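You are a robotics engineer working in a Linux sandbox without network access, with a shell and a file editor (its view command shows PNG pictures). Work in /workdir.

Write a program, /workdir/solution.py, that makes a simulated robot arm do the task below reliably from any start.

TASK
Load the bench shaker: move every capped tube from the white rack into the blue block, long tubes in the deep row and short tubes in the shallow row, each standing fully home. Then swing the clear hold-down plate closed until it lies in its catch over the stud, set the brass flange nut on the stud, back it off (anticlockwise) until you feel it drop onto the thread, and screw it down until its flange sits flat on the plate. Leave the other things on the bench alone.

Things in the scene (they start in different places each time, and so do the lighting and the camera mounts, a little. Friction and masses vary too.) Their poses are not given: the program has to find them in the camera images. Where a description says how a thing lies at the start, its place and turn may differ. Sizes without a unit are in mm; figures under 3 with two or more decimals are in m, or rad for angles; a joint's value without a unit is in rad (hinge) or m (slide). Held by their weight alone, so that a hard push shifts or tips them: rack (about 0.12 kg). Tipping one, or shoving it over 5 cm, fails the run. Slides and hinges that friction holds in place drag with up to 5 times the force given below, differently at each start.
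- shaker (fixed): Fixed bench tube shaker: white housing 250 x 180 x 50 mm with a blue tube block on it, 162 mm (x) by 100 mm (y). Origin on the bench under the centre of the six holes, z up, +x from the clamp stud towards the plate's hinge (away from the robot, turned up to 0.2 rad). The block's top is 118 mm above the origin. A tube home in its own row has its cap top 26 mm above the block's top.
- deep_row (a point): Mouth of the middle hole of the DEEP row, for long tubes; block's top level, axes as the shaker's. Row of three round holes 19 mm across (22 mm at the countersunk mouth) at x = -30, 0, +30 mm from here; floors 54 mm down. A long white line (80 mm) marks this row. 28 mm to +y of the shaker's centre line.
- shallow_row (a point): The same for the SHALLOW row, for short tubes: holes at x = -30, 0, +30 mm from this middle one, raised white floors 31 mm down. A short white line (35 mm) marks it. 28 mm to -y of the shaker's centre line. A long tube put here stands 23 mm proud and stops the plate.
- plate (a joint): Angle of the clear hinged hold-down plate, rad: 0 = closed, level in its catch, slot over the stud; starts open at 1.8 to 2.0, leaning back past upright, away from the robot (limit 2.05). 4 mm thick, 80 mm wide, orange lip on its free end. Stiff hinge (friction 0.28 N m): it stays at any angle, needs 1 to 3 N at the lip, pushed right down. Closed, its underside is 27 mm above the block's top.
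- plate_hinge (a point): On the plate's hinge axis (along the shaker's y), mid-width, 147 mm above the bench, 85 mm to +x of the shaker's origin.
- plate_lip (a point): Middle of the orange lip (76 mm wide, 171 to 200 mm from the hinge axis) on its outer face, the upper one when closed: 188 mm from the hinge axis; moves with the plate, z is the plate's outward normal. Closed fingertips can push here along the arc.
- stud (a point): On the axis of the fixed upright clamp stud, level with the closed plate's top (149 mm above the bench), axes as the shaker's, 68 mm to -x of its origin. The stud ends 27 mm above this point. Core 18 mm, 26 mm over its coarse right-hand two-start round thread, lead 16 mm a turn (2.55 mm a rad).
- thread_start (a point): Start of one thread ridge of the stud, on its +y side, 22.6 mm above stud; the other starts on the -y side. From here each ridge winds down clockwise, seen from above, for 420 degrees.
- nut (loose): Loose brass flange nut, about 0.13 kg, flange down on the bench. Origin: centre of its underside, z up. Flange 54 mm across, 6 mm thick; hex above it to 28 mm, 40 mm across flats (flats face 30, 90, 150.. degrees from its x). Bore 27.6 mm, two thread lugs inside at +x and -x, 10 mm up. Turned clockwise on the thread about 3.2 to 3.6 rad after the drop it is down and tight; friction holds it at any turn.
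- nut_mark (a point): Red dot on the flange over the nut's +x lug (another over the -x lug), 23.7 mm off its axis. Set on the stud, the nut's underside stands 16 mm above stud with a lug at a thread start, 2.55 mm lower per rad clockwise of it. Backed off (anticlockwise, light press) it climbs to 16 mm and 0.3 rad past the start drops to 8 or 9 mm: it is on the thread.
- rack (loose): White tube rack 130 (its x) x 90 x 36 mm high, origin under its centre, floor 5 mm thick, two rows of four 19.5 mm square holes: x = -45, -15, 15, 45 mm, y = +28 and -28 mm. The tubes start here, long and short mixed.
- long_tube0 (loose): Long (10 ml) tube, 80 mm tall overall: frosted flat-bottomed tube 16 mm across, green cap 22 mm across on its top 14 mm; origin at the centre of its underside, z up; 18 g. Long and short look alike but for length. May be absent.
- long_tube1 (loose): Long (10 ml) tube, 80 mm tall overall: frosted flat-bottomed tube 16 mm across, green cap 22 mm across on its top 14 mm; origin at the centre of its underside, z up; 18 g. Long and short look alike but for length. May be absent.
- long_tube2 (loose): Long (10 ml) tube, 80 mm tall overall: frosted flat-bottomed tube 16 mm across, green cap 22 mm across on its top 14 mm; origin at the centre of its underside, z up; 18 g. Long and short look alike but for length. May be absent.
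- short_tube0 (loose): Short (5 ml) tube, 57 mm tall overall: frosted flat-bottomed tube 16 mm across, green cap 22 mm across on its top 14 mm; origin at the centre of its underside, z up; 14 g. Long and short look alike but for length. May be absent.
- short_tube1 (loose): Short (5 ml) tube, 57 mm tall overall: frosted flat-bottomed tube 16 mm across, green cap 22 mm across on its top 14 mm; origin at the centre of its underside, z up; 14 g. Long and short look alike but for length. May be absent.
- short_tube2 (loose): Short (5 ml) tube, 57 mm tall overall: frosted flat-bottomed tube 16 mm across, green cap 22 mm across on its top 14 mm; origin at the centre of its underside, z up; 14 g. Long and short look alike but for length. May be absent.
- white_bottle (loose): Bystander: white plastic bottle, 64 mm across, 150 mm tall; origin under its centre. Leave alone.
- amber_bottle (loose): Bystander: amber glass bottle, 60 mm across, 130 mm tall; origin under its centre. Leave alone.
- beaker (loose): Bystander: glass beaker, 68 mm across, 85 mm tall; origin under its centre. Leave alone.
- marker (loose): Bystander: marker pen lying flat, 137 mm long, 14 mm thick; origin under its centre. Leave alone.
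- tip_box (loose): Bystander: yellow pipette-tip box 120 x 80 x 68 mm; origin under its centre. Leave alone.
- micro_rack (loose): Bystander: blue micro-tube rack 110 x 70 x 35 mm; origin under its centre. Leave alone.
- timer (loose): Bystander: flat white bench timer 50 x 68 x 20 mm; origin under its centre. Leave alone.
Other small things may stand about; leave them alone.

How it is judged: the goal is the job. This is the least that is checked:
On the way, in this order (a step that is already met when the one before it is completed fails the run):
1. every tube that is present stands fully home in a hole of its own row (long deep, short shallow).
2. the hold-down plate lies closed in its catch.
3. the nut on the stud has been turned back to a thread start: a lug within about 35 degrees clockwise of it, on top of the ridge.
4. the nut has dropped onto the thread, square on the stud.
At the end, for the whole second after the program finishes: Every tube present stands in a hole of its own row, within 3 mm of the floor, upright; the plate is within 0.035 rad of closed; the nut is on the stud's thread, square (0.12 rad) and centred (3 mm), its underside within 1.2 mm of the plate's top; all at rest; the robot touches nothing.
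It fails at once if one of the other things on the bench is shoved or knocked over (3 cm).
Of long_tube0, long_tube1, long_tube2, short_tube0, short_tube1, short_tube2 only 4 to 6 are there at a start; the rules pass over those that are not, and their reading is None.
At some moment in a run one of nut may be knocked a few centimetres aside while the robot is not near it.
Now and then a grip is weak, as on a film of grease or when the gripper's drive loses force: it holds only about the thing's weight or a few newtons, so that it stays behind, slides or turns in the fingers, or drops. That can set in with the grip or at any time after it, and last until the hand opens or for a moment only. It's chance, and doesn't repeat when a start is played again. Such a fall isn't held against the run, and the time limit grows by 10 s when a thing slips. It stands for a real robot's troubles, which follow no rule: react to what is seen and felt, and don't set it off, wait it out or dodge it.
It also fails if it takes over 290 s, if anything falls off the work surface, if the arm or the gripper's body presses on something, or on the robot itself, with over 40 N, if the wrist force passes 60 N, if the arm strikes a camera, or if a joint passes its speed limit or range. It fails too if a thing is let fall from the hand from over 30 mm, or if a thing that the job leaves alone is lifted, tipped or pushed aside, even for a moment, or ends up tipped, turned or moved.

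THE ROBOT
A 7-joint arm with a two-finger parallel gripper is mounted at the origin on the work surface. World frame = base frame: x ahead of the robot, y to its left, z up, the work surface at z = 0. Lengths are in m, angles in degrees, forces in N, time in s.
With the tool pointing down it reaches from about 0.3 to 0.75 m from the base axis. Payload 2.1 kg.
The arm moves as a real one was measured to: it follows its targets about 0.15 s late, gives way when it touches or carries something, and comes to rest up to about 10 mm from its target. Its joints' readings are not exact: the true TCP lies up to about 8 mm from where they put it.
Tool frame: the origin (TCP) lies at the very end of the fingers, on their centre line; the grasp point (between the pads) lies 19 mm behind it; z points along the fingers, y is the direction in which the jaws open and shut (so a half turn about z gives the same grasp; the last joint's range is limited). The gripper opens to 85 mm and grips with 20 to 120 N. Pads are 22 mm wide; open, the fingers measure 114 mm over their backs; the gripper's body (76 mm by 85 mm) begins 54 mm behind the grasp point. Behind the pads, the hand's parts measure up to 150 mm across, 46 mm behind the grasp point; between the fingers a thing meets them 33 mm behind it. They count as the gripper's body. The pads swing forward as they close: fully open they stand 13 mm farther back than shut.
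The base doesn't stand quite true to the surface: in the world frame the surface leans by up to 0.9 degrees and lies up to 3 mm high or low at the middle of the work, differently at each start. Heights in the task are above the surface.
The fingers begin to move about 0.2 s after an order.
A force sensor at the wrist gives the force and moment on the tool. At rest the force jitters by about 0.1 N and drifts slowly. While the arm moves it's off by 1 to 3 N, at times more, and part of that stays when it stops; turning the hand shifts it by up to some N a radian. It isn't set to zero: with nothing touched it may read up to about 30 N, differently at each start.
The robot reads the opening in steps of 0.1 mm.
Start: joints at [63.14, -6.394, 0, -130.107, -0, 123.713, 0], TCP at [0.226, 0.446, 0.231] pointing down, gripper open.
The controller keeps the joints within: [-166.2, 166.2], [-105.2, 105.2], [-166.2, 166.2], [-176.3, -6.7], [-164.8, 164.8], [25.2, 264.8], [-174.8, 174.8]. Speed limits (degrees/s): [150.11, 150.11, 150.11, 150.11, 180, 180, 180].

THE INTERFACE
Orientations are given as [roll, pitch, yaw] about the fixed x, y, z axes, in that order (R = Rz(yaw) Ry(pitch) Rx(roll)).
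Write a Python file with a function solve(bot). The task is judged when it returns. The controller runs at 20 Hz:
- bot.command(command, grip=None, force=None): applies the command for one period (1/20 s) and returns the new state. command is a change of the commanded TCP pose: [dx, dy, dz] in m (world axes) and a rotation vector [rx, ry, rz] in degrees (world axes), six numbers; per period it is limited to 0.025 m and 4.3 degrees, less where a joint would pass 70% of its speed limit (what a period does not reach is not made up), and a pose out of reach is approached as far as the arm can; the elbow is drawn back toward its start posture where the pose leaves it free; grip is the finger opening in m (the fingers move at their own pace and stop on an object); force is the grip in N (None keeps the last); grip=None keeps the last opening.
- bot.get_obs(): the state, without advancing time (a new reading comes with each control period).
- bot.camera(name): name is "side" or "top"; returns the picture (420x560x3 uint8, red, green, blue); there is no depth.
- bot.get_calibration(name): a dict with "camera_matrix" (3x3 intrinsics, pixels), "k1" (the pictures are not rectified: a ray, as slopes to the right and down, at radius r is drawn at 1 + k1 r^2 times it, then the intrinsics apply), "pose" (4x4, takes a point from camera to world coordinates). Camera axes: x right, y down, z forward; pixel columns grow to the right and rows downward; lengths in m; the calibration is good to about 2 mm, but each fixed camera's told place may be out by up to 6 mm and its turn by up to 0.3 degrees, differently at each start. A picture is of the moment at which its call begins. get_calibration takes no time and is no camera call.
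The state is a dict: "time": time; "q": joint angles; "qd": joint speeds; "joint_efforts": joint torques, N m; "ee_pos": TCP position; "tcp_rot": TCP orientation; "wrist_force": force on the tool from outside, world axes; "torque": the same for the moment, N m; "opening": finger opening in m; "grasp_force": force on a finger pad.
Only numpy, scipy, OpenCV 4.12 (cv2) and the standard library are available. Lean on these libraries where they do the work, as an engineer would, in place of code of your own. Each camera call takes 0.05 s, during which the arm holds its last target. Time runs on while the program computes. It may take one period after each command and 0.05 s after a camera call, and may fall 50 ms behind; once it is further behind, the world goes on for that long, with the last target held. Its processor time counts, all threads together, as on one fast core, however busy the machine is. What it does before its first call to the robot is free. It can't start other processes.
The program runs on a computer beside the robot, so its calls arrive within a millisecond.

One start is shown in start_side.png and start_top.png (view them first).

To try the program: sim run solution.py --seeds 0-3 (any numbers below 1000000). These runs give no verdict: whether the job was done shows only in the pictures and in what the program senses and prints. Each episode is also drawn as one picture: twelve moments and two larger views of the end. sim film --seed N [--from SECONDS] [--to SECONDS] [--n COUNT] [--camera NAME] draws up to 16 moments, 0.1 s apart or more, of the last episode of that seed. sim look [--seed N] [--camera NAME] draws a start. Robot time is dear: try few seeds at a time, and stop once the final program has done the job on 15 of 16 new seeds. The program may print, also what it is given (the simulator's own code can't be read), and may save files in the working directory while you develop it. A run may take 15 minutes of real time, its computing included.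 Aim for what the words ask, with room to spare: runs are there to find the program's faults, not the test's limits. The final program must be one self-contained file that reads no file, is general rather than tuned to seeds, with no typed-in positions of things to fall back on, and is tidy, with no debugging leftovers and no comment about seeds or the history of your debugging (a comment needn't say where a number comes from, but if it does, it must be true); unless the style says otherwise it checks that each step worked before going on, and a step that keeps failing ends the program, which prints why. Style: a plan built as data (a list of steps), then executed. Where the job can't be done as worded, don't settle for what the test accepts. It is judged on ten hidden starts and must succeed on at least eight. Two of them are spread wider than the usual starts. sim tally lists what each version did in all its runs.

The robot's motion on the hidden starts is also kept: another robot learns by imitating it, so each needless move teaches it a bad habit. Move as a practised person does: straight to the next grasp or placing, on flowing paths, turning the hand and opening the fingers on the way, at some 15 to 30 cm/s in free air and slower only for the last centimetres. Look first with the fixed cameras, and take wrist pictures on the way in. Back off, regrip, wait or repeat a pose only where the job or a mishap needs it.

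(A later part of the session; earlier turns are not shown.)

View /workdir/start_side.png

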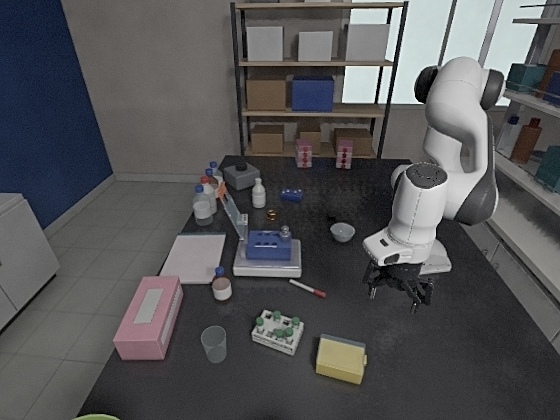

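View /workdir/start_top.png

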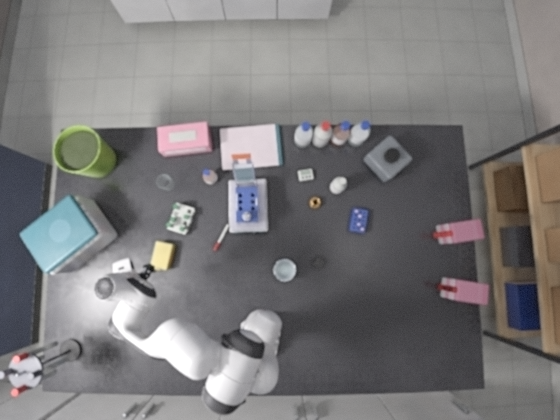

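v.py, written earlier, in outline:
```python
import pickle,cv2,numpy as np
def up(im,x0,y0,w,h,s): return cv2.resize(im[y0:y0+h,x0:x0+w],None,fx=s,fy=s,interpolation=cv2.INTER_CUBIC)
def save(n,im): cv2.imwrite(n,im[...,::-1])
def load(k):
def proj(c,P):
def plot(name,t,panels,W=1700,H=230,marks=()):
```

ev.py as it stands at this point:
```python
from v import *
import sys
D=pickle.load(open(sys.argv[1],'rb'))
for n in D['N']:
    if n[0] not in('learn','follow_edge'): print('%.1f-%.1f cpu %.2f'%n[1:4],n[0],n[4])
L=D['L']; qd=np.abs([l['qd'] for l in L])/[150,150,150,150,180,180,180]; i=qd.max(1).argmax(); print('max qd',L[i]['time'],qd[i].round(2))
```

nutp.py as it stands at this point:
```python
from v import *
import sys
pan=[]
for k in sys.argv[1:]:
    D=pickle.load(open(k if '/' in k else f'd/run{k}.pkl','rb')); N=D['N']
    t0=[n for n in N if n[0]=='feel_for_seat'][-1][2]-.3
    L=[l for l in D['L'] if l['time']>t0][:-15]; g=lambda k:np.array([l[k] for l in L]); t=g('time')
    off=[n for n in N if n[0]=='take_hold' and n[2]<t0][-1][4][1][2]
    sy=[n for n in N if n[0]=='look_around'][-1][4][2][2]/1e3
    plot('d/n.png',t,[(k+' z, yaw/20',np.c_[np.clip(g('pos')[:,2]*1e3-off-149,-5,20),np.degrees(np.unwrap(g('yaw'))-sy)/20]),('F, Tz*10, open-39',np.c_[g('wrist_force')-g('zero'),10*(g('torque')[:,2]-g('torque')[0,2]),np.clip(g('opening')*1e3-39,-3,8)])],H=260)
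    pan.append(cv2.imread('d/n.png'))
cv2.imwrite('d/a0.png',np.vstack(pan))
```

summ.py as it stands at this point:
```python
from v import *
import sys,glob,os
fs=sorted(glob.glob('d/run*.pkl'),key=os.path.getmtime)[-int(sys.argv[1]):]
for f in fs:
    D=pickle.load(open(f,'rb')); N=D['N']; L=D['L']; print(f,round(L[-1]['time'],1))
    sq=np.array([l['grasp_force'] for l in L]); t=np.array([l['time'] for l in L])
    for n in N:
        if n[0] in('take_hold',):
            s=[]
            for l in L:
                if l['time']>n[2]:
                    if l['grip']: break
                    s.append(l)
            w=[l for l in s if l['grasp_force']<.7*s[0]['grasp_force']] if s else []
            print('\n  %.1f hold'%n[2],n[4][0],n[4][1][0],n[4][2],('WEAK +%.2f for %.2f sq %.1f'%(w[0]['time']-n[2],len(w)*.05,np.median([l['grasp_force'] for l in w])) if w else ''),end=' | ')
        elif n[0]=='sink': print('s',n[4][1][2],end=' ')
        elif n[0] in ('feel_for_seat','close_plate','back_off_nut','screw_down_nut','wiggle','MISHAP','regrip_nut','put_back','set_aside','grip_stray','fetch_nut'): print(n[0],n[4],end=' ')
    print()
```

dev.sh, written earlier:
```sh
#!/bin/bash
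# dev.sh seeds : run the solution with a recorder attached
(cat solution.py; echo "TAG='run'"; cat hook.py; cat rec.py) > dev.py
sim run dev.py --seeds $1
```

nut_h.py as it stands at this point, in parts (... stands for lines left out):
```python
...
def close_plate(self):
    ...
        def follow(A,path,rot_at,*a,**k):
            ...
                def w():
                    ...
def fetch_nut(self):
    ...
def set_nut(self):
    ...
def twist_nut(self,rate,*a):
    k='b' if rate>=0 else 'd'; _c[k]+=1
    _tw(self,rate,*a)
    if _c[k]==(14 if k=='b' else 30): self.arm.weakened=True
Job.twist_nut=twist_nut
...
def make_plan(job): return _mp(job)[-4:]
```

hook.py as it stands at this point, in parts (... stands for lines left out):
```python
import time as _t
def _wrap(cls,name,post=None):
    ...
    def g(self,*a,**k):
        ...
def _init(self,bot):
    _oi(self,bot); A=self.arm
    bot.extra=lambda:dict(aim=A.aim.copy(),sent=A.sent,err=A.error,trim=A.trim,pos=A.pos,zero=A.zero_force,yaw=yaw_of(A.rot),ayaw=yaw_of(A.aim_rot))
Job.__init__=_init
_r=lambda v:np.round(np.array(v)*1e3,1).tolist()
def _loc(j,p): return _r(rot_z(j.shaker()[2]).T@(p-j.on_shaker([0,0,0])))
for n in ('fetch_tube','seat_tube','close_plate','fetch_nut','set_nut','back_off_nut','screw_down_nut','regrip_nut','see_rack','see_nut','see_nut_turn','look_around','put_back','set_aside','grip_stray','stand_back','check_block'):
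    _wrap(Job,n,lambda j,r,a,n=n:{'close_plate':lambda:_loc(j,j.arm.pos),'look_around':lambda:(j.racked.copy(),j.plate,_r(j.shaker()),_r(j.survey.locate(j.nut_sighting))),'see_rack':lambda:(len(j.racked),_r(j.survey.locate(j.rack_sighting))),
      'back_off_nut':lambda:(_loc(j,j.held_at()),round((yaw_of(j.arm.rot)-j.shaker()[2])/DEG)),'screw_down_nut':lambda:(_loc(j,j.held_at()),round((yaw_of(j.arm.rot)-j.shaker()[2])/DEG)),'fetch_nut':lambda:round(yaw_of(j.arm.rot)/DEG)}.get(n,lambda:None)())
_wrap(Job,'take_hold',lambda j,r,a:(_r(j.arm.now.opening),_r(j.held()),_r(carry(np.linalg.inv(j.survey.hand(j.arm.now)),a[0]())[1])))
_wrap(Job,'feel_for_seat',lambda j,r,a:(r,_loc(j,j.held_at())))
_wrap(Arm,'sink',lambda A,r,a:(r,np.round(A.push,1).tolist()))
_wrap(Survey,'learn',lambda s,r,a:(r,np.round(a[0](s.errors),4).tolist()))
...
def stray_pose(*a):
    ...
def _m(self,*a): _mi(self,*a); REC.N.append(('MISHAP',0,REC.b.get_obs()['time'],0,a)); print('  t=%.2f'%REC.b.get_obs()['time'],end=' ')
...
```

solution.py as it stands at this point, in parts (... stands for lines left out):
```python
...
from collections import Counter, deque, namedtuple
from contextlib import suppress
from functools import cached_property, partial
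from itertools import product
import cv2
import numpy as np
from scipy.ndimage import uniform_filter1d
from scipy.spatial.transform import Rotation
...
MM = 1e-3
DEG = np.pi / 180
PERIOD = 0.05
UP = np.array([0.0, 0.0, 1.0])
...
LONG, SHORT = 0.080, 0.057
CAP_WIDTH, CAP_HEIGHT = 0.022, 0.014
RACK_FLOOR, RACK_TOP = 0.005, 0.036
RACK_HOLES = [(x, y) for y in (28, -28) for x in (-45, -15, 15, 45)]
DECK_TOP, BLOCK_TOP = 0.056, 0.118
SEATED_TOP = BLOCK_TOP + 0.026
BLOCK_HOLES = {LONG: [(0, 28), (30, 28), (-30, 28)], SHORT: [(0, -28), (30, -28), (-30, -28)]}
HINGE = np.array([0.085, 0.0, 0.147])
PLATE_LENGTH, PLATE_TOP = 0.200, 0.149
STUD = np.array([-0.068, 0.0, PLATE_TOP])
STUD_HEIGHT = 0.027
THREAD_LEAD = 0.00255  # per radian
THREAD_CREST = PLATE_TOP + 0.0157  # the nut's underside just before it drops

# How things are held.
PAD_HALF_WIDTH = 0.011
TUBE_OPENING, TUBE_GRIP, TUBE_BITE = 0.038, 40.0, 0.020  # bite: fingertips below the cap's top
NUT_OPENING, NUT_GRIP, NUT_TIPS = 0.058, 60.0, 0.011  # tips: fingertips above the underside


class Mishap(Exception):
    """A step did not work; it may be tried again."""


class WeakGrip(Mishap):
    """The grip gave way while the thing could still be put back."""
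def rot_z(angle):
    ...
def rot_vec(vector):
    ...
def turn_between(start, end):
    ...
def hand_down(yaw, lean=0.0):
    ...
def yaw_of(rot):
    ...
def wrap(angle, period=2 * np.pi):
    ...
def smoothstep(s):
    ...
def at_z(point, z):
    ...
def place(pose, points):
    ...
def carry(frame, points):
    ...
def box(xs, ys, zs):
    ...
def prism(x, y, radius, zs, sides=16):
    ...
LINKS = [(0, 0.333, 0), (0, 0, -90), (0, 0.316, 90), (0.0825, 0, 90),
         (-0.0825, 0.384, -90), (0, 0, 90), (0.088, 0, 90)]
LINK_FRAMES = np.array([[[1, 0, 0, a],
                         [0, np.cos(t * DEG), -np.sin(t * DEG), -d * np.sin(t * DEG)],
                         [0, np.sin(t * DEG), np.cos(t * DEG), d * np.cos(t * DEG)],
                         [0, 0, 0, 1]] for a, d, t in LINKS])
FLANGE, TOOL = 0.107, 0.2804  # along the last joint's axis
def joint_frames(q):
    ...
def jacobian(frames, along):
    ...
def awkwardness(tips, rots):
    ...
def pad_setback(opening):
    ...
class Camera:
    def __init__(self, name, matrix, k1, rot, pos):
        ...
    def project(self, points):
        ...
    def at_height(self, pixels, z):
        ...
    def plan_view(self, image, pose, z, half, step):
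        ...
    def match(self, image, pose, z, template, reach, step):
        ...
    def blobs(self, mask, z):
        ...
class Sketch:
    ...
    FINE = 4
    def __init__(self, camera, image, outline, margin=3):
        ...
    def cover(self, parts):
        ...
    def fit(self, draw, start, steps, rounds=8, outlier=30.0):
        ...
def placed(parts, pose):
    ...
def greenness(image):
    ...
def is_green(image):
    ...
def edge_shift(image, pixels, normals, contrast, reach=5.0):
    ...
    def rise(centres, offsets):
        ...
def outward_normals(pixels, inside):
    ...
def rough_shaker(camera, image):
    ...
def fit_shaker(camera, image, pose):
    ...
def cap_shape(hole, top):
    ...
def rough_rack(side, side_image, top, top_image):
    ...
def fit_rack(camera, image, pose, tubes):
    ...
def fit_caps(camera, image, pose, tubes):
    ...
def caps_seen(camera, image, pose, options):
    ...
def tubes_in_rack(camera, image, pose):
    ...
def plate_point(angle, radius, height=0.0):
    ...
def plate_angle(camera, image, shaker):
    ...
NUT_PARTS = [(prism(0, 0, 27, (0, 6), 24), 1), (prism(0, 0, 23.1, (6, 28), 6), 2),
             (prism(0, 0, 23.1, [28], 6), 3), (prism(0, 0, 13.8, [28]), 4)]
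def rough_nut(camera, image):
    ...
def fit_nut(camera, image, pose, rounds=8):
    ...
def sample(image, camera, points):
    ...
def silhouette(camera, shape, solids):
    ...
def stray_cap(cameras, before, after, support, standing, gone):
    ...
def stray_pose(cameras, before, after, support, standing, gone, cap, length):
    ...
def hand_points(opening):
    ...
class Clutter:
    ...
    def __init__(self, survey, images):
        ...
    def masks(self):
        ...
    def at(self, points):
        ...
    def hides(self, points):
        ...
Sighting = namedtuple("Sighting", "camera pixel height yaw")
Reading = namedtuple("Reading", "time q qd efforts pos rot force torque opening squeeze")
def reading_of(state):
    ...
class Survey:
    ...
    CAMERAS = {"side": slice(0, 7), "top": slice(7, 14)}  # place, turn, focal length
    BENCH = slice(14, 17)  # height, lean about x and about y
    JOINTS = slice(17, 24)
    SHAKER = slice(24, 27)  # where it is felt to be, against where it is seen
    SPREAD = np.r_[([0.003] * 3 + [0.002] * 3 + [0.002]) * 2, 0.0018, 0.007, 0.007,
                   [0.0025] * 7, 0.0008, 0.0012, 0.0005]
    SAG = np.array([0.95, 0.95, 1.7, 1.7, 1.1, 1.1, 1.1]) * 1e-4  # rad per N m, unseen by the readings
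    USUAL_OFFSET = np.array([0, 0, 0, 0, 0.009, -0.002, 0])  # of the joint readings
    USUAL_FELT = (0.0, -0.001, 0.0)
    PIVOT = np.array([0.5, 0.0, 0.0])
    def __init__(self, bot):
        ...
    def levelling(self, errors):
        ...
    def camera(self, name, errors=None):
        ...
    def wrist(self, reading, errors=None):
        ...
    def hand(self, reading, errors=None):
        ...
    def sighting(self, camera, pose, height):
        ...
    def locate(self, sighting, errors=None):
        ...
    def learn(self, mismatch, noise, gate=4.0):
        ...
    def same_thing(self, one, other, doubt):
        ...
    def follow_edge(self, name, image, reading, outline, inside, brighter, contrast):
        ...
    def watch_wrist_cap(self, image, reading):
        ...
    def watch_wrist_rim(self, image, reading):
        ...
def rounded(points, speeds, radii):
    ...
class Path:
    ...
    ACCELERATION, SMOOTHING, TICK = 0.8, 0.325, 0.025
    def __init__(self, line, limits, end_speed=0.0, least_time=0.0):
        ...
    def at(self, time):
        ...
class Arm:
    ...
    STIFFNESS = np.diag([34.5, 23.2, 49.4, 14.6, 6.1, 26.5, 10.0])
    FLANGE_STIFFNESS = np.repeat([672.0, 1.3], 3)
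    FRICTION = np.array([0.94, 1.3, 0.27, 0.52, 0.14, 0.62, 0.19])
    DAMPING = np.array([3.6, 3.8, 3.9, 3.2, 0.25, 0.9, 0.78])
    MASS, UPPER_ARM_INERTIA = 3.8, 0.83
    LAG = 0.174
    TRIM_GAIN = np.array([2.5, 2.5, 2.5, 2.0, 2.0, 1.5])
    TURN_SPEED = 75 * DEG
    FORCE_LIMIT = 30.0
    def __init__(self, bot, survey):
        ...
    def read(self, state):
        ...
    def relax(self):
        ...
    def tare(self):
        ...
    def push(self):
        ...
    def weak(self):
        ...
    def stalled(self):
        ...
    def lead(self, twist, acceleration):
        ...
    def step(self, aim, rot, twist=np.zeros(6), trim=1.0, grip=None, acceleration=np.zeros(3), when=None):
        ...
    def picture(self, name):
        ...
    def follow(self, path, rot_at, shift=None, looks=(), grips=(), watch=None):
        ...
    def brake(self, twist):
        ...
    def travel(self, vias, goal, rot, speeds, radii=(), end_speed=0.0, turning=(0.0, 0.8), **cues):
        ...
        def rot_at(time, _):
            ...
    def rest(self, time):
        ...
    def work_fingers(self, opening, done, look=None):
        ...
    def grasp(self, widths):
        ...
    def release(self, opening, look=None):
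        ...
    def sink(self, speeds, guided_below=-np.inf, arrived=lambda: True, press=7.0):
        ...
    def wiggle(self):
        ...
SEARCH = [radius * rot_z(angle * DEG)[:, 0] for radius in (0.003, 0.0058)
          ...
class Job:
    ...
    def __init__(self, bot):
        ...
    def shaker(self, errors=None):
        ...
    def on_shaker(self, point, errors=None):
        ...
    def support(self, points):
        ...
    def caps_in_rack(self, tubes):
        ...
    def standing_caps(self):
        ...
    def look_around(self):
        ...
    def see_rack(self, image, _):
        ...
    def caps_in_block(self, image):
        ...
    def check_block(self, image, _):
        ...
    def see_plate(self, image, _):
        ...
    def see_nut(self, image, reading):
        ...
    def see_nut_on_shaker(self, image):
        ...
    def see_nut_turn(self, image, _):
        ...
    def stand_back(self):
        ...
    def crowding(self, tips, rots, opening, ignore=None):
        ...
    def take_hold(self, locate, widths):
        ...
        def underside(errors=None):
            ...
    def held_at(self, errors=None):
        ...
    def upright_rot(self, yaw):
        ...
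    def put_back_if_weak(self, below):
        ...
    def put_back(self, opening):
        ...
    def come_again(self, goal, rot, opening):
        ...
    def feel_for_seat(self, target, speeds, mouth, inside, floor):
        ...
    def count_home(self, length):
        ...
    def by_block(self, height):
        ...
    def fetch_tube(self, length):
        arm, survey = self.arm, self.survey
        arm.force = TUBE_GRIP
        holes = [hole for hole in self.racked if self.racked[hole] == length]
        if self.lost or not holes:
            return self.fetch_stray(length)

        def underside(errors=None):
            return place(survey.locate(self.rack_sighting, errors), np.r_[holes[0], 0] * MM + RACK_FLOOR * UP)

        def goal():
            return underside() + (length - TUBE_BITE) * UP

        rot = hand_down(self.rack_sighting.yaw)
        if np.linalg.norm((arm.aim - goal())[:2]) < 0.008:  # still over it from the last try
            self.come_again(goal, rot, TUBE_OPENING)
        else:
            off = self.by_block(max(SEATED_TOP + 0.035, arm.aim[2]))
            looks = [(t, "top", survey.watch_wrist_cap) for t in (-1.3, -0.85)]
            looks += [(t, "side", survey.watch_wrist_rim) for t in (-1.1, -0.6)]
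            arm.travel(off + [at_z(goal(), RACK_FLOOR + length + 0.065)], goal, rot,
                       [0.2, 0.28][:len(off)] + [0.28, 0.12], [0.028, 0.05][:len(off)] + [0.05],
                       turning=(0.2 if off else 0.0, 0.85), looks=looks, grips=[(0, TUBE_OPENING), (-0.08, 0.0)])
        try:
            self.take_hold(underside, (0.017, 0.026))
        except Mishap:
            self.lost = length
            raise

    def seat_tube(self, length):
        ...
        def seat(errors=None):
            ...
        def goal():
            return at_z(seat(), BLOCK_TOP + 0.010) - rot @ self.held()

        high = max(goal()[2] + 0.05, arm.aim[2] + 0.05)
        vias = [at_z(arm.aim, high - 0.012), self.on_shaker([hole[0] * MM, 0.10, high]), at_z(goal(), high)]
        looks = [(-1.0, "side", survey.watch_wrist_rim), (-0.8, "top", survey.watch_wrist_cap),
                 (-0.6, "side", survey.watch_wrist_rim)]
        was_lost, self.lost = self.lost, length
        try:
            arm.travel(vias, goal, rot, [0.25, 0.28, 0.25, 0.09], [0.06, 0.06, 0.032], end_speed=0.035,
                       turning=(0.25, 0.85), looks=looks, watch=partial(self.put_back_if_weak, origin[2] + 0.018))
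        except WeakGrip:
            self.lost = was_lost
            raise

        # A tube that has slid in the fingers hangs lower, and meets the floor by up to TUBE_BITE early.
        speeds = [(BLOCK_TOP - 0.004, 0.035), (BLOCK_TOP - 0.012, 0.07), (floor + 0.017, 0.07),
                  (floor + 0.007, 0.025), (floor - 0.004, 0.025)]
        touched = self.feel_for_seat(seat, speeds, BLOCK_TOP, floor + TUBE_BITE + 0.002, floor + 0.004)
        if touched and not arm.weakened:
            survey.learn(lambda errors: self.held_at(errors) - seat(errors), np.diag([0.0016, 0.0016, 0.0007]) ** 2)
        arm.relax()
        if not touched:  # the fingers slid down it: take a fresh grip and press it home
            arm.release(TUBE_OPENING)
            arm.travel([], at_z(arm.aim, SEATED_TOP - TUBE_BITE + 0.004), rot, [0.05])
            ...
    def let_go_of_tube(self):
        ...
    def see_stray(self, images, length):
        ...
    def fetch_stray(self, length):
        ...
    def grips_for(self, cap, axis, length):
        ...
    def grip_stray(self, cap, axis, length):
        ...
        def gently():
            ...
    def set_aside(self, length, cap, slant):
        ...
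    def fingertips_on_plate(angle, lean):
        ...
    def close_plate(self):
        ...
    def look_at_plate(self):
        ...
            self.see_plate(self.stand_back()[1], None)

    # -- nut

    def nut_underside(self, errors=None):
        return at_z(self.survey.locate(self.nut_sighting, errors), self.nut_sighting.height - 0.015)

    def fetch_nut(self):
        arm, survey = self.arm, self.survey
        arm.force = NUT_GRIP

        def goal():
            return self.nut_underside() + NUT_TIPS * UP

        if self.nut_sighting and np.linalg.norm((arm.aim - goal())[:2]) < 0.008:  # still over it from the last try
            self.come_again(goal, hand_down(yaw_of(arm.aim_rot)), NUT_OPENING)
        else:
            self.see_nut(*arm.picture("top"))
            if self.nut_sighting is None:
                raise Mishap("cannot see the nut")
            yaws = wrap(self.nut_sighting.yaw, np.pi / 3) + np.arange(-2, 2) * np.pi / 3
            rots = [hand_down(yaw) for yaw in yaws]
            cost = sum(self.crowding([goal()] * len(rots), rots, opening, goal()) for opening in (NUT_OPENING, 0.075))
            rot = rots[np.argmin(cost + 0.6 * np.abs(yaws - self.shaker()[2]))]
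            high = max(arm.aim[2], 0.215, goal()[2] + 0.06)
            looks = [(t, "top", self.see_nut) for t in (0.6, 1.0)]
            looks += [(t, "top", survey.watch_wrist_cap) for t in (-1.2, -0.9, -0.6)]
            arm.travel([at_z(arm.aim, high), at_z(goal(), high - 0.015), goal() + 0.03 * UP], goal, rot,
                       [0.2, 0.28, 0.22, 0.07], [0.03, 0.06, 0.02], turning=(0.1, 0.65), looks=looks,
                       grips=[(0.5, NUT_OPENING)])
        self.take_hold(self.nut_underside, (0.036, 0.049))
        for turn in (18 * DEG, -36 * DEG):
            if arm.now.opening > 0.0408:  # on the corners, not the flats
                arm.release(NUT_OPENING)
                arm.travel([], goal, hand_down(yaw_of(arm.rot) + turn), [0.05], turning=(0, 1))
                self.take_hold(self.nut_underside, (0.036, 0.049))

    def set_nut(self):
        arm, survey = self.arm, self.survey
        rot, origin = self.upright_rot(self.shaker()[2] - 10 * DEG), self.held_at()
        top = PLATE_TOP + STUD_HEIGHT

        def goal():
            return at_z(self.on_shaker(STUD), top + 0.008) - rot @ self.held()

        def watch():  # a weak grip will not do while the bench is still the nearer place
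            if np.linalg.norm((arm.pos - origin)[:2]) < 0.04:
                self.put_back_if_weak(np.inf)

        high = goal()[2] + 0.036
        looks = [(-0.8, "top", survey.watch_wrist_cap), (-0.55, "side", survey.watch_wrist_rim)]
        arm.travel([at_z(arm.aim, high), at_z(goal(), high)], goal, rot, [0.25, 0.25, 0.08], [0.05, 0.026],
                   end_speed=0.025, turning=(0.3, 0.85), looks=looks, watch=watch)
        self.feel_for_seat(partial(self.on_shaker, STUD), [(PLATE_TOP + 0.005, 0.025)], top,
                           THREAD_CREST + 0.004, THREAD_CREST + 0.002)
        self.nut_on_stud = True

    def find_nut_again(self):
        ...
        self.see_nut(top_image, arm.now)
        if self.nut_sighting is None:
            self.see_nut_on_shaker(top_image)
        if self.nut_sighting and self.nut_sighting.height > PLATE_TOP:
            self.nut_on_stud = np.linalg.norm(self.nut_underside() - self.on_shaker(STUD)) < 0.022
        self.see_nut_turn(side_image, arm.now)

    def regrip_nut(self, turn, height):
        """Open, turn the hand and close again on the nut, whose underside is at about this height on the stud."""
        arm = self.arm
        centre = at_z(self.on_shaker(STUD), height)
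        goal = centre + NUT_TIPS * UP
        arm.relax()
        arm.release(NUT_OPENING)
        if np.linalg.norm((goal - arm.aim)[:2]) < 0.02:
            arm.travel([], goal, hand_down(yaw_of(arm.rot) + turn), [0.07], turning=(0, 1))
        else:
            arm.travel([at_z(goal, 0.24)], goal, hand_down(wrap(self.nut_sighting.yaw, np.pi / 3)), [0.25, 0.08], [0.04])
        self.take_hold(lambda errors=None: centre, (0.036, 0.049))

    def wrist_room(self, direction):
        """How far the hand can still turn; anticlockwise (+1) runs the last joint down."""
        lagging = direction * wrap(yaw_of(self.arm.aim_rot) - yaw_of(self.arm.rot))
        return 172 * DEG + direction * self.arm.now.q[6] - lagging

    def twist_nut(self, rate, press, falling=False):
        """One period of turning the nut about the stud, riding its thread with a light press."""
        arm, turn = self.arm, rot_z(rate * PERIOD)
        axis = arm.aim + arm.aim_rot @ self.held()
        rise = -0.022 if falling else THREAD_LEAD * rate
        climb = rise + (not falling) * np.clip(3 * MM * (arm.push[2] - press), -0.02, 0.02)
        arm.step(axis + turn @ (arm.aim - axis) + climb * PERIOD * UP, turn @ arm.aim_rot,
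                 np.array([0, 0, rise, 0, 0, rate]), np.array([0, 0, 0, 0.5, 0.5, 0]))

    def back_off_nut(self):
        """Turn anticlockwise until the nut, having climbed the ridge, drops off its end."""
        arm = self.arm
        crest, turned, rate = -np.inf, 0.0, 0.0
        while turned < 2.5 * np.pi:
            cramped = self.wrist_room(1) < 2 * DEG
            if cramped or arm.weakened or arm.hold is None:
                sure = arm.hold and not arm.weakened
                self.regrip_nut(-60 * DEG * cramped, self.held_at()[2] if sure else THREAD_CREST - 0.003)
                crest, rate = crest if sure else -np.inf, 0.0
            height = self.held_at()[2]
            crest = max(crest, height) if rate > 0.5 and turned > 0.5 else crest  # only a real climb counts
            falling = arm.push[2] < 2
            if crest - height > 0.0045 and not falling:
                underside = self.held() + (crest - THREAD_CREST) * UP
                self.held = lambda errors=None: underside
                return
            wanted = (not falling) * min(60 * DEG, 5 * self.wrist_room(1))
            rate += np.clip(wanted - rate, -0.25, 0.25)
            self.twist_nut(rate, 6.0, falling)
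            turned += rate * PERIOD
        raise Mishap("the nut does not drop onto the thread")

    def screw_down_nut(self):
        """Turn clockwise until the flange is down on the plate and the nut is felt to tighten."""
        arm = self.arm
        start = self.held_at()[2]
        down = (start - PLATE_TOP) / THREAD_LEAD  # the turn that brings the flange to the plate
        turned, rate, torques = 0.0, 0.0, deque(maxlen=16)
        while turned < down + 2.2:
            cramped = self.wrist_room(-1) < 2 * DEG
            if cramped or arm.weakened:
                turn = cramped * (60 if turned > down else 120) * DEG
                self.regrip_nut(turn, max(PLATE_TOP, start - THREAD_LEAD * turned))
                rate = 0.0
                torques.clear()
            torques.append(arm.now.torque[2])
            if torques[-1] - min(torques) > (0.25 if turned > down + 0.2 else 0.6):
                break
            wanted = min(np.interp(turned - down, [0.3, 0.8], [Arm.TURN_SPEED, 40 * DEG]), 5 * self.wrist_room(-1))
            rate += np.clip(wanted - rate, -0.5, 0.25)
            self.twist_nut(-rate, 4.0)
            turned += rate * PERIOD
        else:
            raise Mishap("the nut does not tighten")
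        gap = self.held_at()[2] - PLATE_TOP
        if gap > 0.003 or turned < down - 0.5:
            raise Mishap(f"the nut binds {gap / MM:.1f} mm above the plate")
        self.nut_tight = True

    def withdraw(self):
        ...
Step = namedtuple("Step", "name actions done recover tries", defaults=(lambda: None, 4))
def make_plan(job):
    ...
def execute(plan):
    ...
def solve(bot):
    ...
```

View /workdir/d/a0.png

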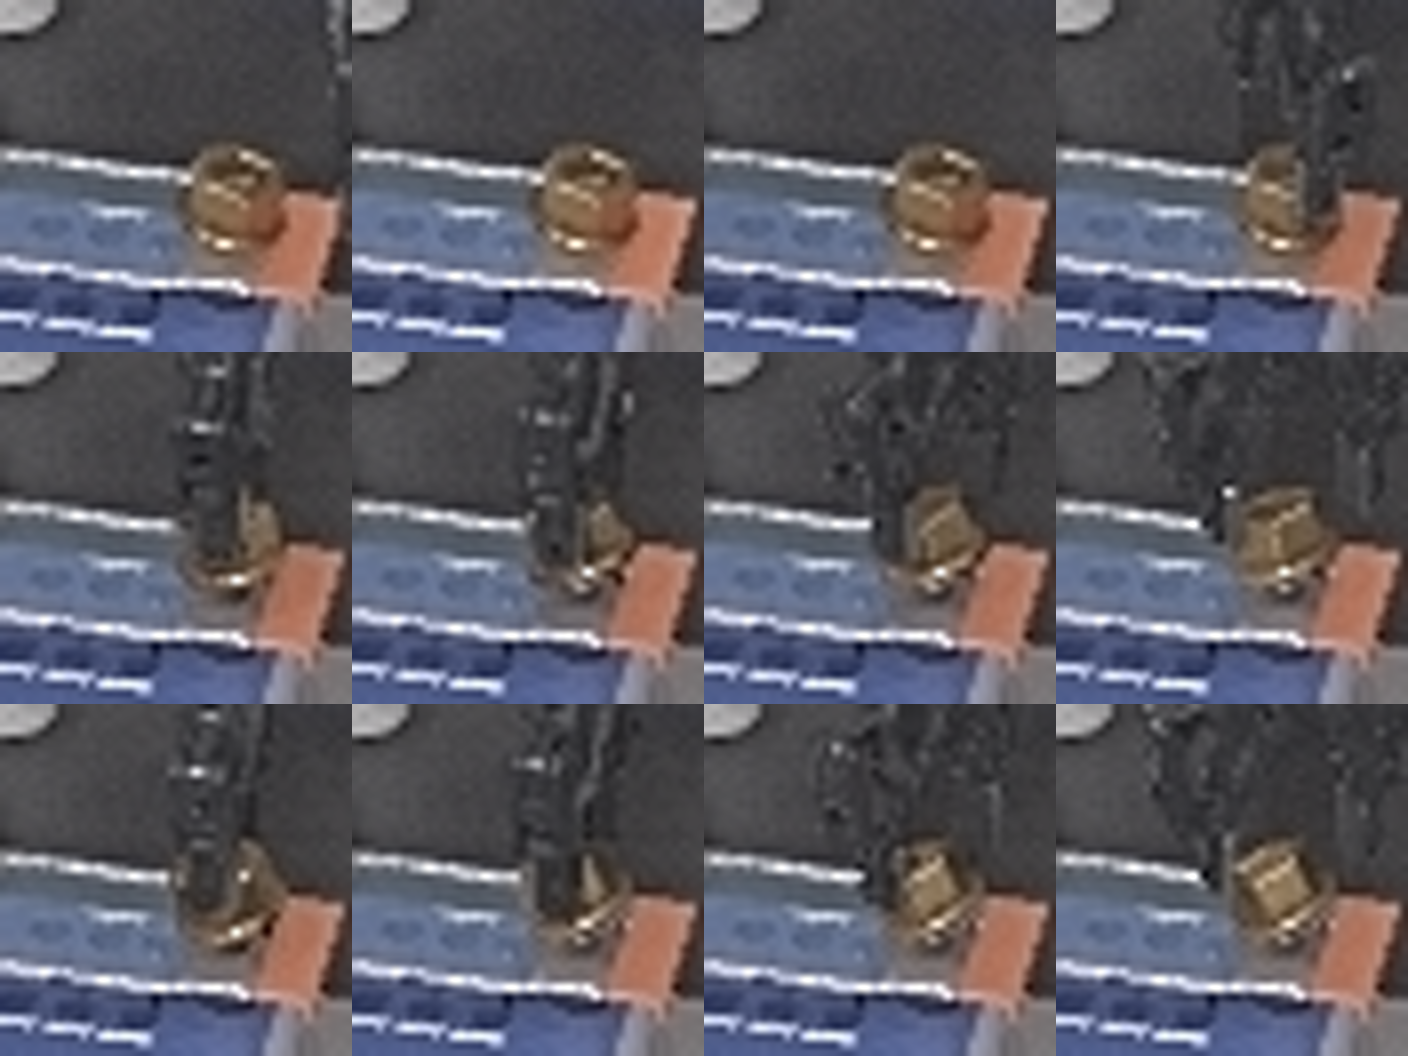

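```bash
cd /workdir && python3 - <<'E'
from v import *
for s in range(5,11):
    D=pickle.load(open(f'd/run{s}.pkl','rb')); N=D['N']
    b=[n for n in N if n[0]=='back_off_nut'][0]; sy=[n for n in N if n[0]=='look_around'][-1][4][2][2]/1e3
    L=[l for l in D['L'] if b[1]<=l['time']<=b[2]]; z=np.array([l['pos'][2] for l in L]); i=z.argmax(); l=L[i]
    k=next(k for k in range(i,len(z)) if z[k]<z[i]-.002)
    E=[l for l in D['L'] if l['time']>b[2]]
    print(s,'shaker',round(sy*57.3),'heading',round(np.degrees(np.arctan2(*l['pos'][1::-1]))),'start q7',round(L[0]['q'][6]),'crest at',round((l['yaw']-sy)*57.3),'2mm down',round((L[k]['yaw']-sy)*57.3),'end',round((L[-1]['yaw']-sy)*57.3),'min q7',round(min(l['q'][6] for l in L+E)),'max q7',round(max(l['q'][6] for l in E)),'climb %.1f'%((z[i]-z[0])*1e3))
E
```

```text
5 shaker 6 heading -4 start q7 -3 crest at 97 2mm down 103 end 103 min q7 -113 max q7 136 climb 3.4
6 shaker -3 heading 0 start q7 12 crest at 162 2mm down 168 end 168 min q7 -166 max q7 87 climb 6.1
7 shaker -6 heading 7 start q7 22 crest at 108 2mm down 115 end 115 min q7 -102 max q7 153 climb 3.3
8 shaker 0 heading -1 start q7 9 crest at 96 2mm down 102 end 102 min q7 -103 max q7 153 climb 2.9
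9 shaker 7 heading -2 start q7 2 crest at 142 2mm down 158 end 159 min q7 -168 max q7 97 climb 5.0
10 shaker -8 heading -1 start q7 16 crest at 162 2mm down 172 end 172 min q7 -166 max q7 92 climb 6.2
```

```bash
cd /workdir && python3 - <<'E'
s=open('solution.py').read()
def rep(a,b,n=1):
    global s
    assert s.count(a)==n,(a,s.count(a)); s=s.replace(a,b)
def between(a,b,new):
    global s
    i=s.index(a); j=s.index(b,i); s=s[:i]+new+s[j:]
rep("    def fetch_nut(self):",'''    def setting_yaw(self):
        """The hand's yaw for setting the nut: no lug is then at a thread's end, and the wrist has half a turn to give."""
        stud, yaw = self.on_shaker(STUD), self.shaker()[2] - 10 * DEG
        return yaw if np.arctan2(stud[1], stud[0]) - yaw > 12 * DEG else yaw - 60 * DEG

    def fetch_nut(self):''')
rep("0.6 * np.abs(yaws - self.shaker()[2])","0.6 * np.abs(yaws - self.setting_yaw())")
rep("self.upright_rot(self.shaker()[2] - 10 * DEG)","self.upright_rot(self.setting_yaw())")
rep("""        self.feel_for_seat(partial(self.on_shaker, STUD), [(PLATE_TOP + 0.005, 0.025)], top,
                           THREAD_CREST + 0.004, THREAD_CREST + 0.002)
""","""        inside = THREAD_CREST + (0.008 if arm.weakened else 0.004)  # it may have slid in the fingers
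        self.feel_for_seat(partial(self.on_shaker, STUD), [(PLATE_TOP + 0.004, 0.025)], top, inside, THREAD_CREST + 0.002)
""")
between("    def regrip_nut(","    def wrist_room(",'''    def regrip_nut(self, turn, height):
        """Open, turn the hand and close again on the nut, whose underside is at about this height on the stud."""
        arm = self.arm
        centre = at_z(self.on_shaker(STUD), height)
        arm.relax()
        arm.release(NUT_OPENING)
        arm.travel([], centre + NUT_TIPS * UP, hand_down(yaw_of(arm.rot) + turn), [0.07], turning=(0, 1))
        self.take_hold(lambda errors=None: centre, NUT_WIDTHS)

    def square_nut(self):
        """Take hold of a nut that lies on the stud, perhaps askew, by pressing the fingertips on its flange."""
        arm, stud = self.arm, self.on_shaker(STUD)
        rot = hand_down(self.setting_yaw() + wrap(self.nut_sighting.yaw - self.setting_yaw(), np.pi / 3))
        arm.travel([at_z(stud, 0.24)], at_z(stud, THREAD_CREST + 0.014), rot, [0.25, 0.08], [0.04],
                   grips=[(0, NUT_OPENING)])
        arm.tare()
        arm.work_fingers(0.043, lambda now: now.opening < 0.044 or now.squeeze > 10)
        arm.sink([(PLATE_TOP + 0.004, 0.02)], arrived=lambda: False, press=10.0)
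        self.take_hold(lambda errors=None: at_z(stud, arm.pos[2] - NUT_FLANGE), NUT_WIDTHS)

''')
rep("(0.036, 0.049)","NUT_WIDTHS",2)
rep("(0.017, 0.026)","CAP_WIDTHS",2)
rep("""fingertips above the underside
""","""fingertips above the underside
CAP_WIDTHS, NUT_WIDTHS = (0.017, 0.026), (0.036, 0.049)  # between which the fingers must stop
""")
rep("STUD_HEIGHT = 0.027","STUD_HEIGHT, NUT_FLANGE = 0.027, 0.006")
between("    def back_off_nut(","    def screw_down_nut(",'''    def back_off_nut(self):
        """Turn anticlockwise until the nut, having climbed the ridge, drops off its end.

        High on the ridge the nut would tip over if let go, so the fingers stay on it there.
        """
        arm = self.arm
        if arm.hold is None:
            self.square_nut()
        crest, turned, rate, on_flange = -np.inf, 0.0, 0.0, False
        while turned < 2.5 * np.pi:
            if arm.weak and not on_flange:  # let the fingers finish sliding, or that would feel like the drop
                arm.sink([(PLATE_TOP + 0.004, 0.02)], arrived=lambda: False, press=9.0)
                crest, rate, on_flange = -np.inf, 0.0, True
            if self.wrist_room(1) < 2 * DEG:
                for speed in np.minimum(4 * np.sin(np.linspace(0, np.pi, 45)), Arm.TURN_SPEED):
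                    self.twist_nut(-speed, 4.0)
                self.regrip_nut(-120 * DEG, THREAD_CREST - 0.008)
                crest, rate, on_flange = -np.inf, 0.0, False
            height = self.held_at()[2]
            crest = max(crest, height) if rate > 0.5 and turned > 0.5 else crest  # only a real climb counts
            falling = arm.push[2] < 2
            if crest - height > 0.0045 and not falling:
                underside = self.held() + (crest - THREAD_CREST) * UP
                self.held = lambda errors=None: underside
                return
            wanted = (not falling) * min(60 * DEG, 5 * self.wrist_room(1))
            rate += np.clip(wanted - rate, -0.25, 0.25)
            self.twist_nut(rate, 6.0, falling)
            turned += rate * PERIOD
        raise Mishap("the nut does not drop onto the thread")

''')
# the locate function of square_nut must not follow the hand
rep("""        self.take_hold(lambda errors=None: at_z(stud, arm.pos[2] - NUT_FLANGE), NUT_WIDTHS)
""","""        centre = at_z(stud, arm.pos[2] - NUT_FLANGE)
        self.take_hold(lambda errors=None: centre, NUT_WIDTHS)
""")
open('solution.py','w').write(s)
s=open('nut_h.py').read()
rep("""    if _c[k]==(14 if k=='b' else 30): self.arm.weakened=True
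""","""    if k=='d' and _c[k]==30: self.arm.weakened=True
""")
open('nut_h.py','w').write(s)
s=open('hook.py').read()
rep("'regrip_nut',","'regrip_nut','square_nut',")
open('hook.py','w').write(s)
E
(cat solution.py; echo "TAG='nut'"; cat hook.py nut_h.py rec.py) > e8.py; sim run e8.py --seeds 8 | grep -v printed; python3 ev.py d/nut8.pkl | grep -v see_nut;  python3 nutp.py d/nut8.pkl
```

View /workdir/d/a0.png

```text
seed 8: ran (37.81 s, 0.11 s of it while the program computed)
  peaks (forces smoothed over 0.04 s; joint_speed as a share of its limit): {'wrist_N': 15.18, 'joint_speed': 0.42}
      t=16.41 set the nut on the stud: test 2
    The shaker is loaded and clamped.
    saved d/nut8.pkl
seed 8 drawn, picture: /workdir/pics/film_65_8.png
1 run
0.0-0.1 cpu 0.22 look_around ({(-45, -28): 0.08, (-15, 28): 0.08, (15, -28): 0.08, (45, 28): 0.057, (-45, 28): 0.057}, np.float64(1.9958811206015543), [551.6, -7.1, -5.7], [446.3, -171.9, -25.3])
3.0-3.0 cpu 0.01 check_block None
0.1-7.8 cpu 0.46 close_plate [-109.0, 1.6, 148.2]
10.6-11.0 cpu 0.02 take_hold (39.9, [-0.3, 0.0, 12.1], 0.9)
7.8-11.0 cpu 0.33 fetch_nut -70
13.3-14.1 cpu 0.04 sink (True, [-1.1, -1.2, 5.5])
14.1-14.8 cpu 0.03 wiggle True
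14.8-15.3 cpu 0.03 sink (True, [-1.0, 1.6, 3.6])
13.3-15.3 cpu 0.10 feel_for_seat (True, [-65.7, 4.3, 160.7])
11.0-15.3 cpu 0.26 set_nut None
0.0-16.4 cpu 0.00 MISHAP ('test 2',)
16.4-20.9 cpu 0.26 stand_back None
24.4-24.8 cpu 0.02 sink (True, [-0.4, 0.5, 7.7])
24.8-25.1 cpu 0.02 take_hold (40.0, [-1.9, 0.0, 6.5], 2.2)
20.9-25.1 cpu 0.23 square_nut None
25.3-26.6 cpu 0.07 sink (True, [-0.8, 1.0, 6.8])
20.9-29.7 cpu 0.50 back_off_nut ([-65.6, 1.7, 158.0], 110)
30.5-30.9 cpu 0.02 take_hold (38.4, [0.4, -0.0, 12.8], -3.0)
29.7-30.9 cpu 0.06 regrip_nut None
33.3-33.7 cpu 0.02 take_hold (39.1, [0.2, 0.0, 13.1], 1.3)
32.4-33.7 cpu 0.07 regrip_nut None
29.7-35.3 cpu 0.30 screw_down_nut ([-64.2, 4.8, 151.2], -86)
max qd 32.3583 [0.01 0.01 0.01 0.   0.   0.   0.42]
```

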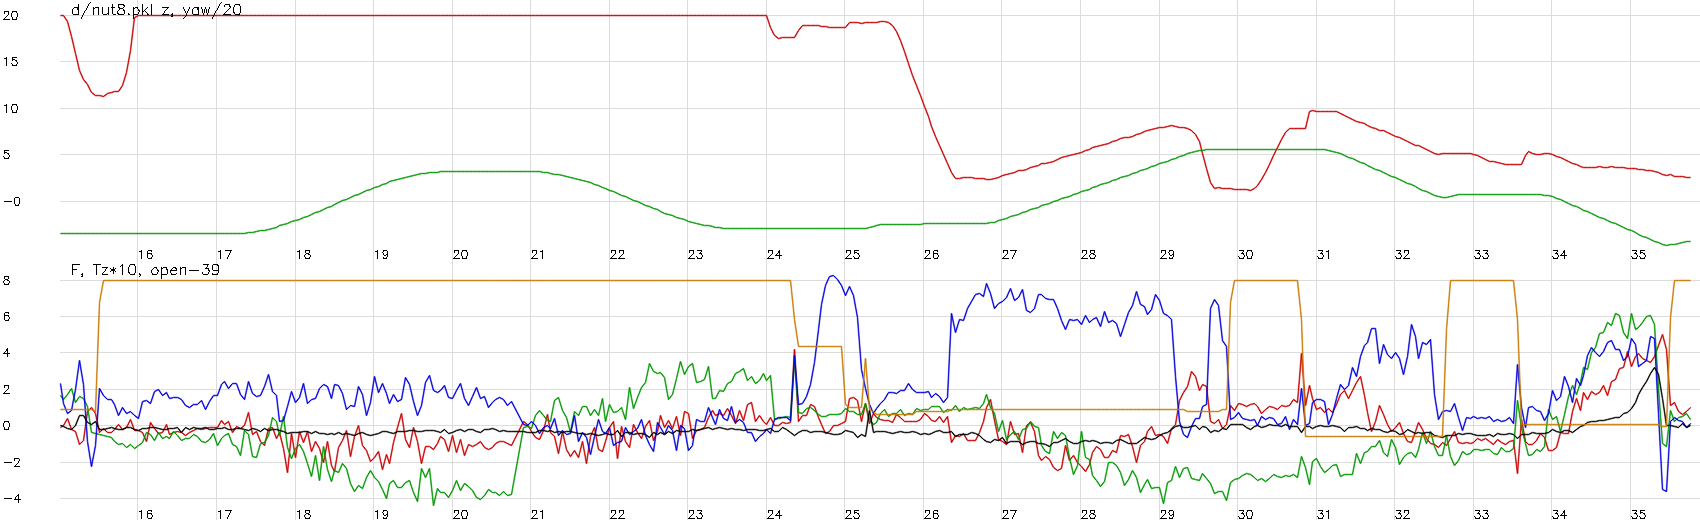

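```bash
cd /workdir && python3 - <<'E'
s=open('solution.py').read()
def rep(a,b,n=1):
    global s
    assert s.count(a)==n,(a,s.count(a)); s=s.replace(a,b)
rep("arm.work_fingers(0.043, lambda now: now.opening < 0.044 or now.squeeze > 10)","arm.work_fingers(0.047, lambda now: now.opening < 0.048 or now.squeeze > 10)")
rep("turned, rate, torques = 0.0, 0.0, deque(maxlen=16)","turned, doubt, rate, torques = 0.0, 0.5, 0.0, deque(maxlen=16)")
rep("""                rate = 0.0
                torques.clear()
""","""                doubt, rate = doubt + 0.5, 0.0  # let go, the nut may run on a little
                torques.clear()
""")
rep("(0.25 if turned > down + 0.2 else 0.6)","(0.25 if turned > down + 0.7 - doubt else 0.6)")
rep("if gap > 0.003 or turned < down - 0.5:","if gap > 0.0017 + THREAD_LEAD * doubt or turned < down - doubt:")
rep("np.interp(turned - down, [0.3, 0.8], [Arm.TURN_SPEED, 40 * DEG])","np.interp(turned + doubt - down, [0.8, 1.3], [Arm.TURN_SPEED, 40 * DEG])")
open('solution.py','w').write(s)
E
python3 -m pyflakes --version; python3 -m pyflakes solution.py; awk 'length>120{print NR": "$0}' solution.py; python3 - <<'E'
import re,ast
s=open('/workdir/solution.py').read(); t=ast.parse(s)
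names=[n.name for n in ast.walk(t) if isinstance(n,(ast.FunctionDef,ast.ClassDef))]+re.findall(r'\b[A-Z][A-Z_]{2,}\b',s)+re.findall(r'self\.(\w+)',s)
print([n for n in set(names) if len(re.findall(r'\b'+n+r'\b',s))<2])
E
```

```text
4.1.0 Python 3.13.15 on Linux
135:     """Zero for poses of the hand that the arm reaches easily, and up to 10 at full stretch or with the wrist flipped."""
1282:         self.racked = {hole: size for hole, size in self.racked.items() if size in (known.get(hole), from_top.get(hole))}
1313:             return [(cap, hand_down(self.shaker()[2] + turn), 0, 0.3 * abs(turn)) for turn in np.arange(-6, 7) * 15 * DEG]
1321:                 ways.append((cap + along * axis, rot_vec(roll * axis) @ hand_down(yaw, sign * lean), sign * slant, dislike))
1424:         limits = np.minimum(np.interp(angles, [0.06, 0.4], [0.05, 0.18]), np.interp(start - angles, [0.08, 0.25], [0.06, 0.18]))
1429:             arm.step(arm.aim - rate * PERIOD * UP, arm.aim_rot, np.r_[-rate * UP, 0, 0, 0], np.array([1, 1, 0, 1, 1, 1]))
1446:         """The hand's yaw for setting the nut: no lug is then at a thread's end, and the wrist has half a turn to give."""
1497:         self.feel_for_seat(partial(self.on_shaker, STUD), [(PLATE_TOP + 0.004, 0.025)], top, inside, THREAD_CREST + 0.002)
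1601:             wanted = min(np.interp(turned + doubt - down, [0.8, 1.3], [Arm.TURN_SPEED, 40 * DEG]), 5 * self.wrist_room(-1))
['TM_CCOEFF_NORMED', 'MORPH_CLOSE']
```

```bash
cd /workdir && python3 - <<'E'
s=open('solution.py').read()
def rep(a,b,n=1):
    global s
    assert s.count(a)==n,(a,s.count(a)); s=s.replace(a,b)
rep("Zero for poses of the hand that the arm reaches easily, and up to 10 at full stretch or with the wrist flipped.","Zero for hand poses within easy reach, and up to 10 at full stretch or with the wrist flipped.")
rep("""        self.racked = {hole: size for hole, size in self.racked.items() if size in (known.get(hole), from_top.get(hole))}
""","""        self.racked = dict(self.racked.items() & (known.items() | from_top.items()))
""")
rep("""            return [(cap, hand_down(self.shaker()[2] + turn), 0, 0.3 * abs(turn)) for turn in np.arange(-6, 7) * 15 * DEG]
""","""            turns = np.arange(-6, 7) * 15 * DEG
            return [(cap, hand_down(self.shaker()[2] + turn), 0, 0.3 * abs(turn)) for turn in turns]
""")
rep("""                ways.append((cap + along * axis, rot_vec(roll * axis) @ hand_down(yaw, sign * lean), sign * slant, dislike))
""","""                rot = rot_vec(roll * axis) @ hand_down(yaw, sign * lean)
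                ways.append((cap + along * axis, rot, sign * slant, dislike))
""")
rep("""[0.05, 0.18]), np.interp(start - angles""","""[0.05, 0.18]),
                            np.interp(start - angles""")
rep("""np.r_[-rate * UP, 0, 0, 0], np.array([1, 1, 0, 1, 1, 1]))""","""np.r_[-rate * UP, 0, 0, 0],
                     np.array([1, 1, 0, 1, 1, 1]))""")
rep("The hand's yaw for setting the nut: no lug is then at a thread's end, and the wrist has half a turn to give.","The yaw for setting the nut: no lug is then at a thread's end, and the wrist has half a turn to give.")
rep("top, inside, THREAD_CREST + 0.002)","top, inside,\n                           THREAD_CREST + 0.002)")
rep("""            wanted = min(np.interp(turned + doubt - down, [0.8, 1.3], [Arm.TURN_SPEED, 40 * DEG]), 5 * self.wrist_room(-1))
            rate += np.clip(wanted - rate, -0.5, 0.25)
""","""            wanted = np.interp(turned + doubt - down, [0.8, 1.3], [Arm.TURN_SPEED, 40 * DEG])
            rate += np.clip(min(wanted, 5 * self.wrist_room(-1)) - rate, -0.5, 0.25)
""")
open('solution.py','w').write(s)
E
python3 -m pyflakes solution.py; awk 'length>120{print NR": "$0}' solution.py; ./dev.sh 100-103 | grep -v -E "printed"; python3 summ.py 4
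```

```text
seed 100: ran (73.03 s, 0.13 s of it while the program computed)
  peaks (forces smoothed over 0.04 s; joint_speed as a share of its limit): {'wrist_N': 14.02, 'joint_speed': 0.42}
    The shaker is loaded and clamped.
    saved d/run0.46507.pkl
seed 101: ran (77.16 s, 0.21 s of it while the program computed)
  peaks (forces smoothed over 0.04 s; joint_speed as a share of its limit): {'wrist_N': 15.04, 'joint_speed': 0.56}
      t=45.27 screw the nut down: the nut binds 5.4 mm above the plate
      t=61.07 screw the nut down: the nut binds 4.0 mm above the plate
      t=75.77 screw the nut down: the nut does not drop onto the thread
    Giving up: could not screw the nut down in 3 tries.
    saved d/run0.45659.pkl
seed 102: ran (60.27 s, 0.12 s of it while the program computed)
  peaks (forces smoothed over 0.04 s; joint_speed as a share of its limit): {'wrist_N': 15.91, 'joint_speed': 0.42}
      t=24.30 move short tube 2: the grip is weak
      t=26.40 move short tube 2: the grip is weak
      t=42.72 set the nut on the stud: the grip is weak
    The shaker is loaded and clamped.
    saved d/run0.46324.pkl
seed 103: ran (57.2 s, 0.2 s of it while the program computed)
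  peaks (forces smoothed over 0.04 s; joint_speed as a share of its limit): {'wrist_N': 14.86, 'joint_speed': 0.42}
    The shaker is loaded and clamped.
    saved d/run0.43634.pkl
seed 100 drawn, picture: /workdir/pics/film_69_100.png
seed 101 drawn, picture: /workdir/pics/film_69_101.png
seed 102 drawn, picture: /workdir/pics/film_69_102.png
seed 103 drawn, picture: /workdir/pics/film_69_103.png
4 run
d/run0.43634.pkl 55.9

  2.8 hold 19.8 -0.1 0.6  | s 3.8 feel_for_seat (True, [0.5, 27.7, 65.1]) 
  10.4 hold 19.8 0.2 0.8  | s 3.6 feel_for_seat (True, [-0.3, -29.1, 87.6]) 
  18.5 hold 19.8 -0.6 -0.3  | s 4.9 feel_for_seat (True, [29.8, -29.2, 86.7]) 
  26.7 hold 19.8 0.0 0.6  | s 8.4 feel_for_seat (True, [-30.2, -28.6, 87.0]) close_plate [-106.3, 0.5, 147.8] 
  40.8 hold 39.0 -0.6 0.4  | fetch_nut -47 s 7.4 feel_for_seat (True, [-68.6, 2.7, 162.1]) back_off_nut ([-71.3, 0.5, 158.2], -14) 
  51.4 hold 39.0 -2.1 -1.1 WEAK +1.00 for 0.10 sq 26.5 | regrip_nut None 
  53.6 hold 38.6 -2.4 0.3  | regrip_nut None screw_down_nut ([-67.4, -0.2, 148.4], -145) 
d/run0.46324.pkl 59.0

  2.8 hold 19.8 -0.1 -0.4  | s 3.2 feel_for_seat (True, [1.2, 27.0, 64.0]) 
  9.8 hold 19.8 -0.5 0.5  | s 10.7 feel_for_seat (True, [30.4, 27.4, 63.6]) 
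  16.8 hold 19.8 -0.6 0.2  | s 6.3 feel_for_seat (True, [0.6, -29.1, 86.7]) 
  24.1 hold 19.8 -1.0 1.2 WEAK +0.20 for 0.15 sq 5.7 | MISHAP ('the grip is weak',) s -0.8 put_back None 
  26.1 hold 19.8 2.6 -0.9 WEAK +0.20 for 0.60 sq 0.6 | MISHAP ('the grip is weak',) s 0.5 put_back None 
  28.6 hold 19.8 1.8 -1.1  | s 4.9 feel_for_seat (True, [30.5, -28.2, 86.8]) close_plate [-109.2, 2.2, 148.2] 
  42.5 hold 38.4 -0.3 0.4 WEAK +0.20 for 0.15 sq 19.9 | fetch_nut -75 MISHAP ('the grip is weak',) s -1.6 put_back None 
  44.5 hold 38.3 0.6 -0.0  | fetch_nut -75 s 6.4 feel_for_seat (True, [-67.6, 2.7, 162.5]) back_off_nut ([-69.7, 0.5, 158.4], -5) 
  55.7 hold 38.4 -1.6 0.9  | regrip_nut None screw_down_nut ([-65.5, 0.2, 149.3], -143) 
d/run0.46507.pkl 71.7

  2.9 hold 19.8 -0.6 -0.3  | s 4.6 feel_for_seat (True, [2.0, 27.8, 64.8]) 
  10.6 hold 19.8 -0.4 0.3  | s 4.0 feel_for_seat (True, [31.5, 27.5, 63.0]) 
  18.4 hold 19.8 -0.4 0.2  | s 6.6 wiggle True s 12.2 feel_for_seat (True, [-28.5, 28.3, 63.8]) 
  26.6 hold 19.8 0.0 0.7  | s 7.7 wiggle True s 3.7 feel_for_seat (True, [1.9, -26.1, 86.9]) 
  35.5 hold 19.8 -0.2 0.2  | s 3.5 feel_for_seat (True, [30.6, -28.0, 86.7]) 
  43.4 hold 19.8 -0.1 0.3  | s 7.4 wiggle True s 4.4 feel_for_seat (True, [-29.9, -27.6, 86.9]) close_plate [-108.1, -2.0, 149.4] 
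  58.8 hold 38.6 -0.2 -0.1  | fetch_nut -36 s 6.8 feel_for_seat (True, [-69.9, 2.0, 157.9]) back_off_nut ([-64.5, 1.7, 158.0], 175) screw_down_nut ([-67.4, 4.6, 149.2], -88) 
d/run0.45659.pkl 75.8

  3.0 hold 19.8 -0.0 -0.7  | s 4.1 feel_for_seat (True, [1.2, 27.4, 66.2]) 
  9.4 hold 19.8 -0.9 0.5 WEAK +3.50 for 0.40 sq 1.2 | s 17.3 feel_for_seat (True, [30.2, 26.6, 60.3]) 
  16.1 hold 19.8 -0.6 0.1  | s 4.2 feel_for_seat (True, [0.8, -29.1, 86.5]) 
  22.9 hold 19.8 -0.0 0.7  | s 5.7 wiggle True s 3.7 feel_for_seat (True, [30.0, -28.8, 88.2]) close_plate [-108.1, -1.4, 148.0] 
  37.3 hold 38.6 -0.6 -1.0  | fetch_nut 12 s 4.2 feel_for_seat (True, [-67.6, 0.7, 159.9]) back_off_nut ([-68.7, 1.2, 157.8], 55) MISHAP ('the nut binds 5.4 mm above the plate',) 
  54.7 hold 40.4 0.3 2.0  | regrip_nut None back_off_nut ([-69.2, 1.3, 157.6], 120) MISHAP ('the nut binds 4.0 mm above the plate',) 
  70.4 hold 41.1 0.3 0.9 WEAK +0.20 for 4.85 sq 12.3 | regrip_nut None s 7.4 MISHAP ('the nut does not drop onto the thread',)
```

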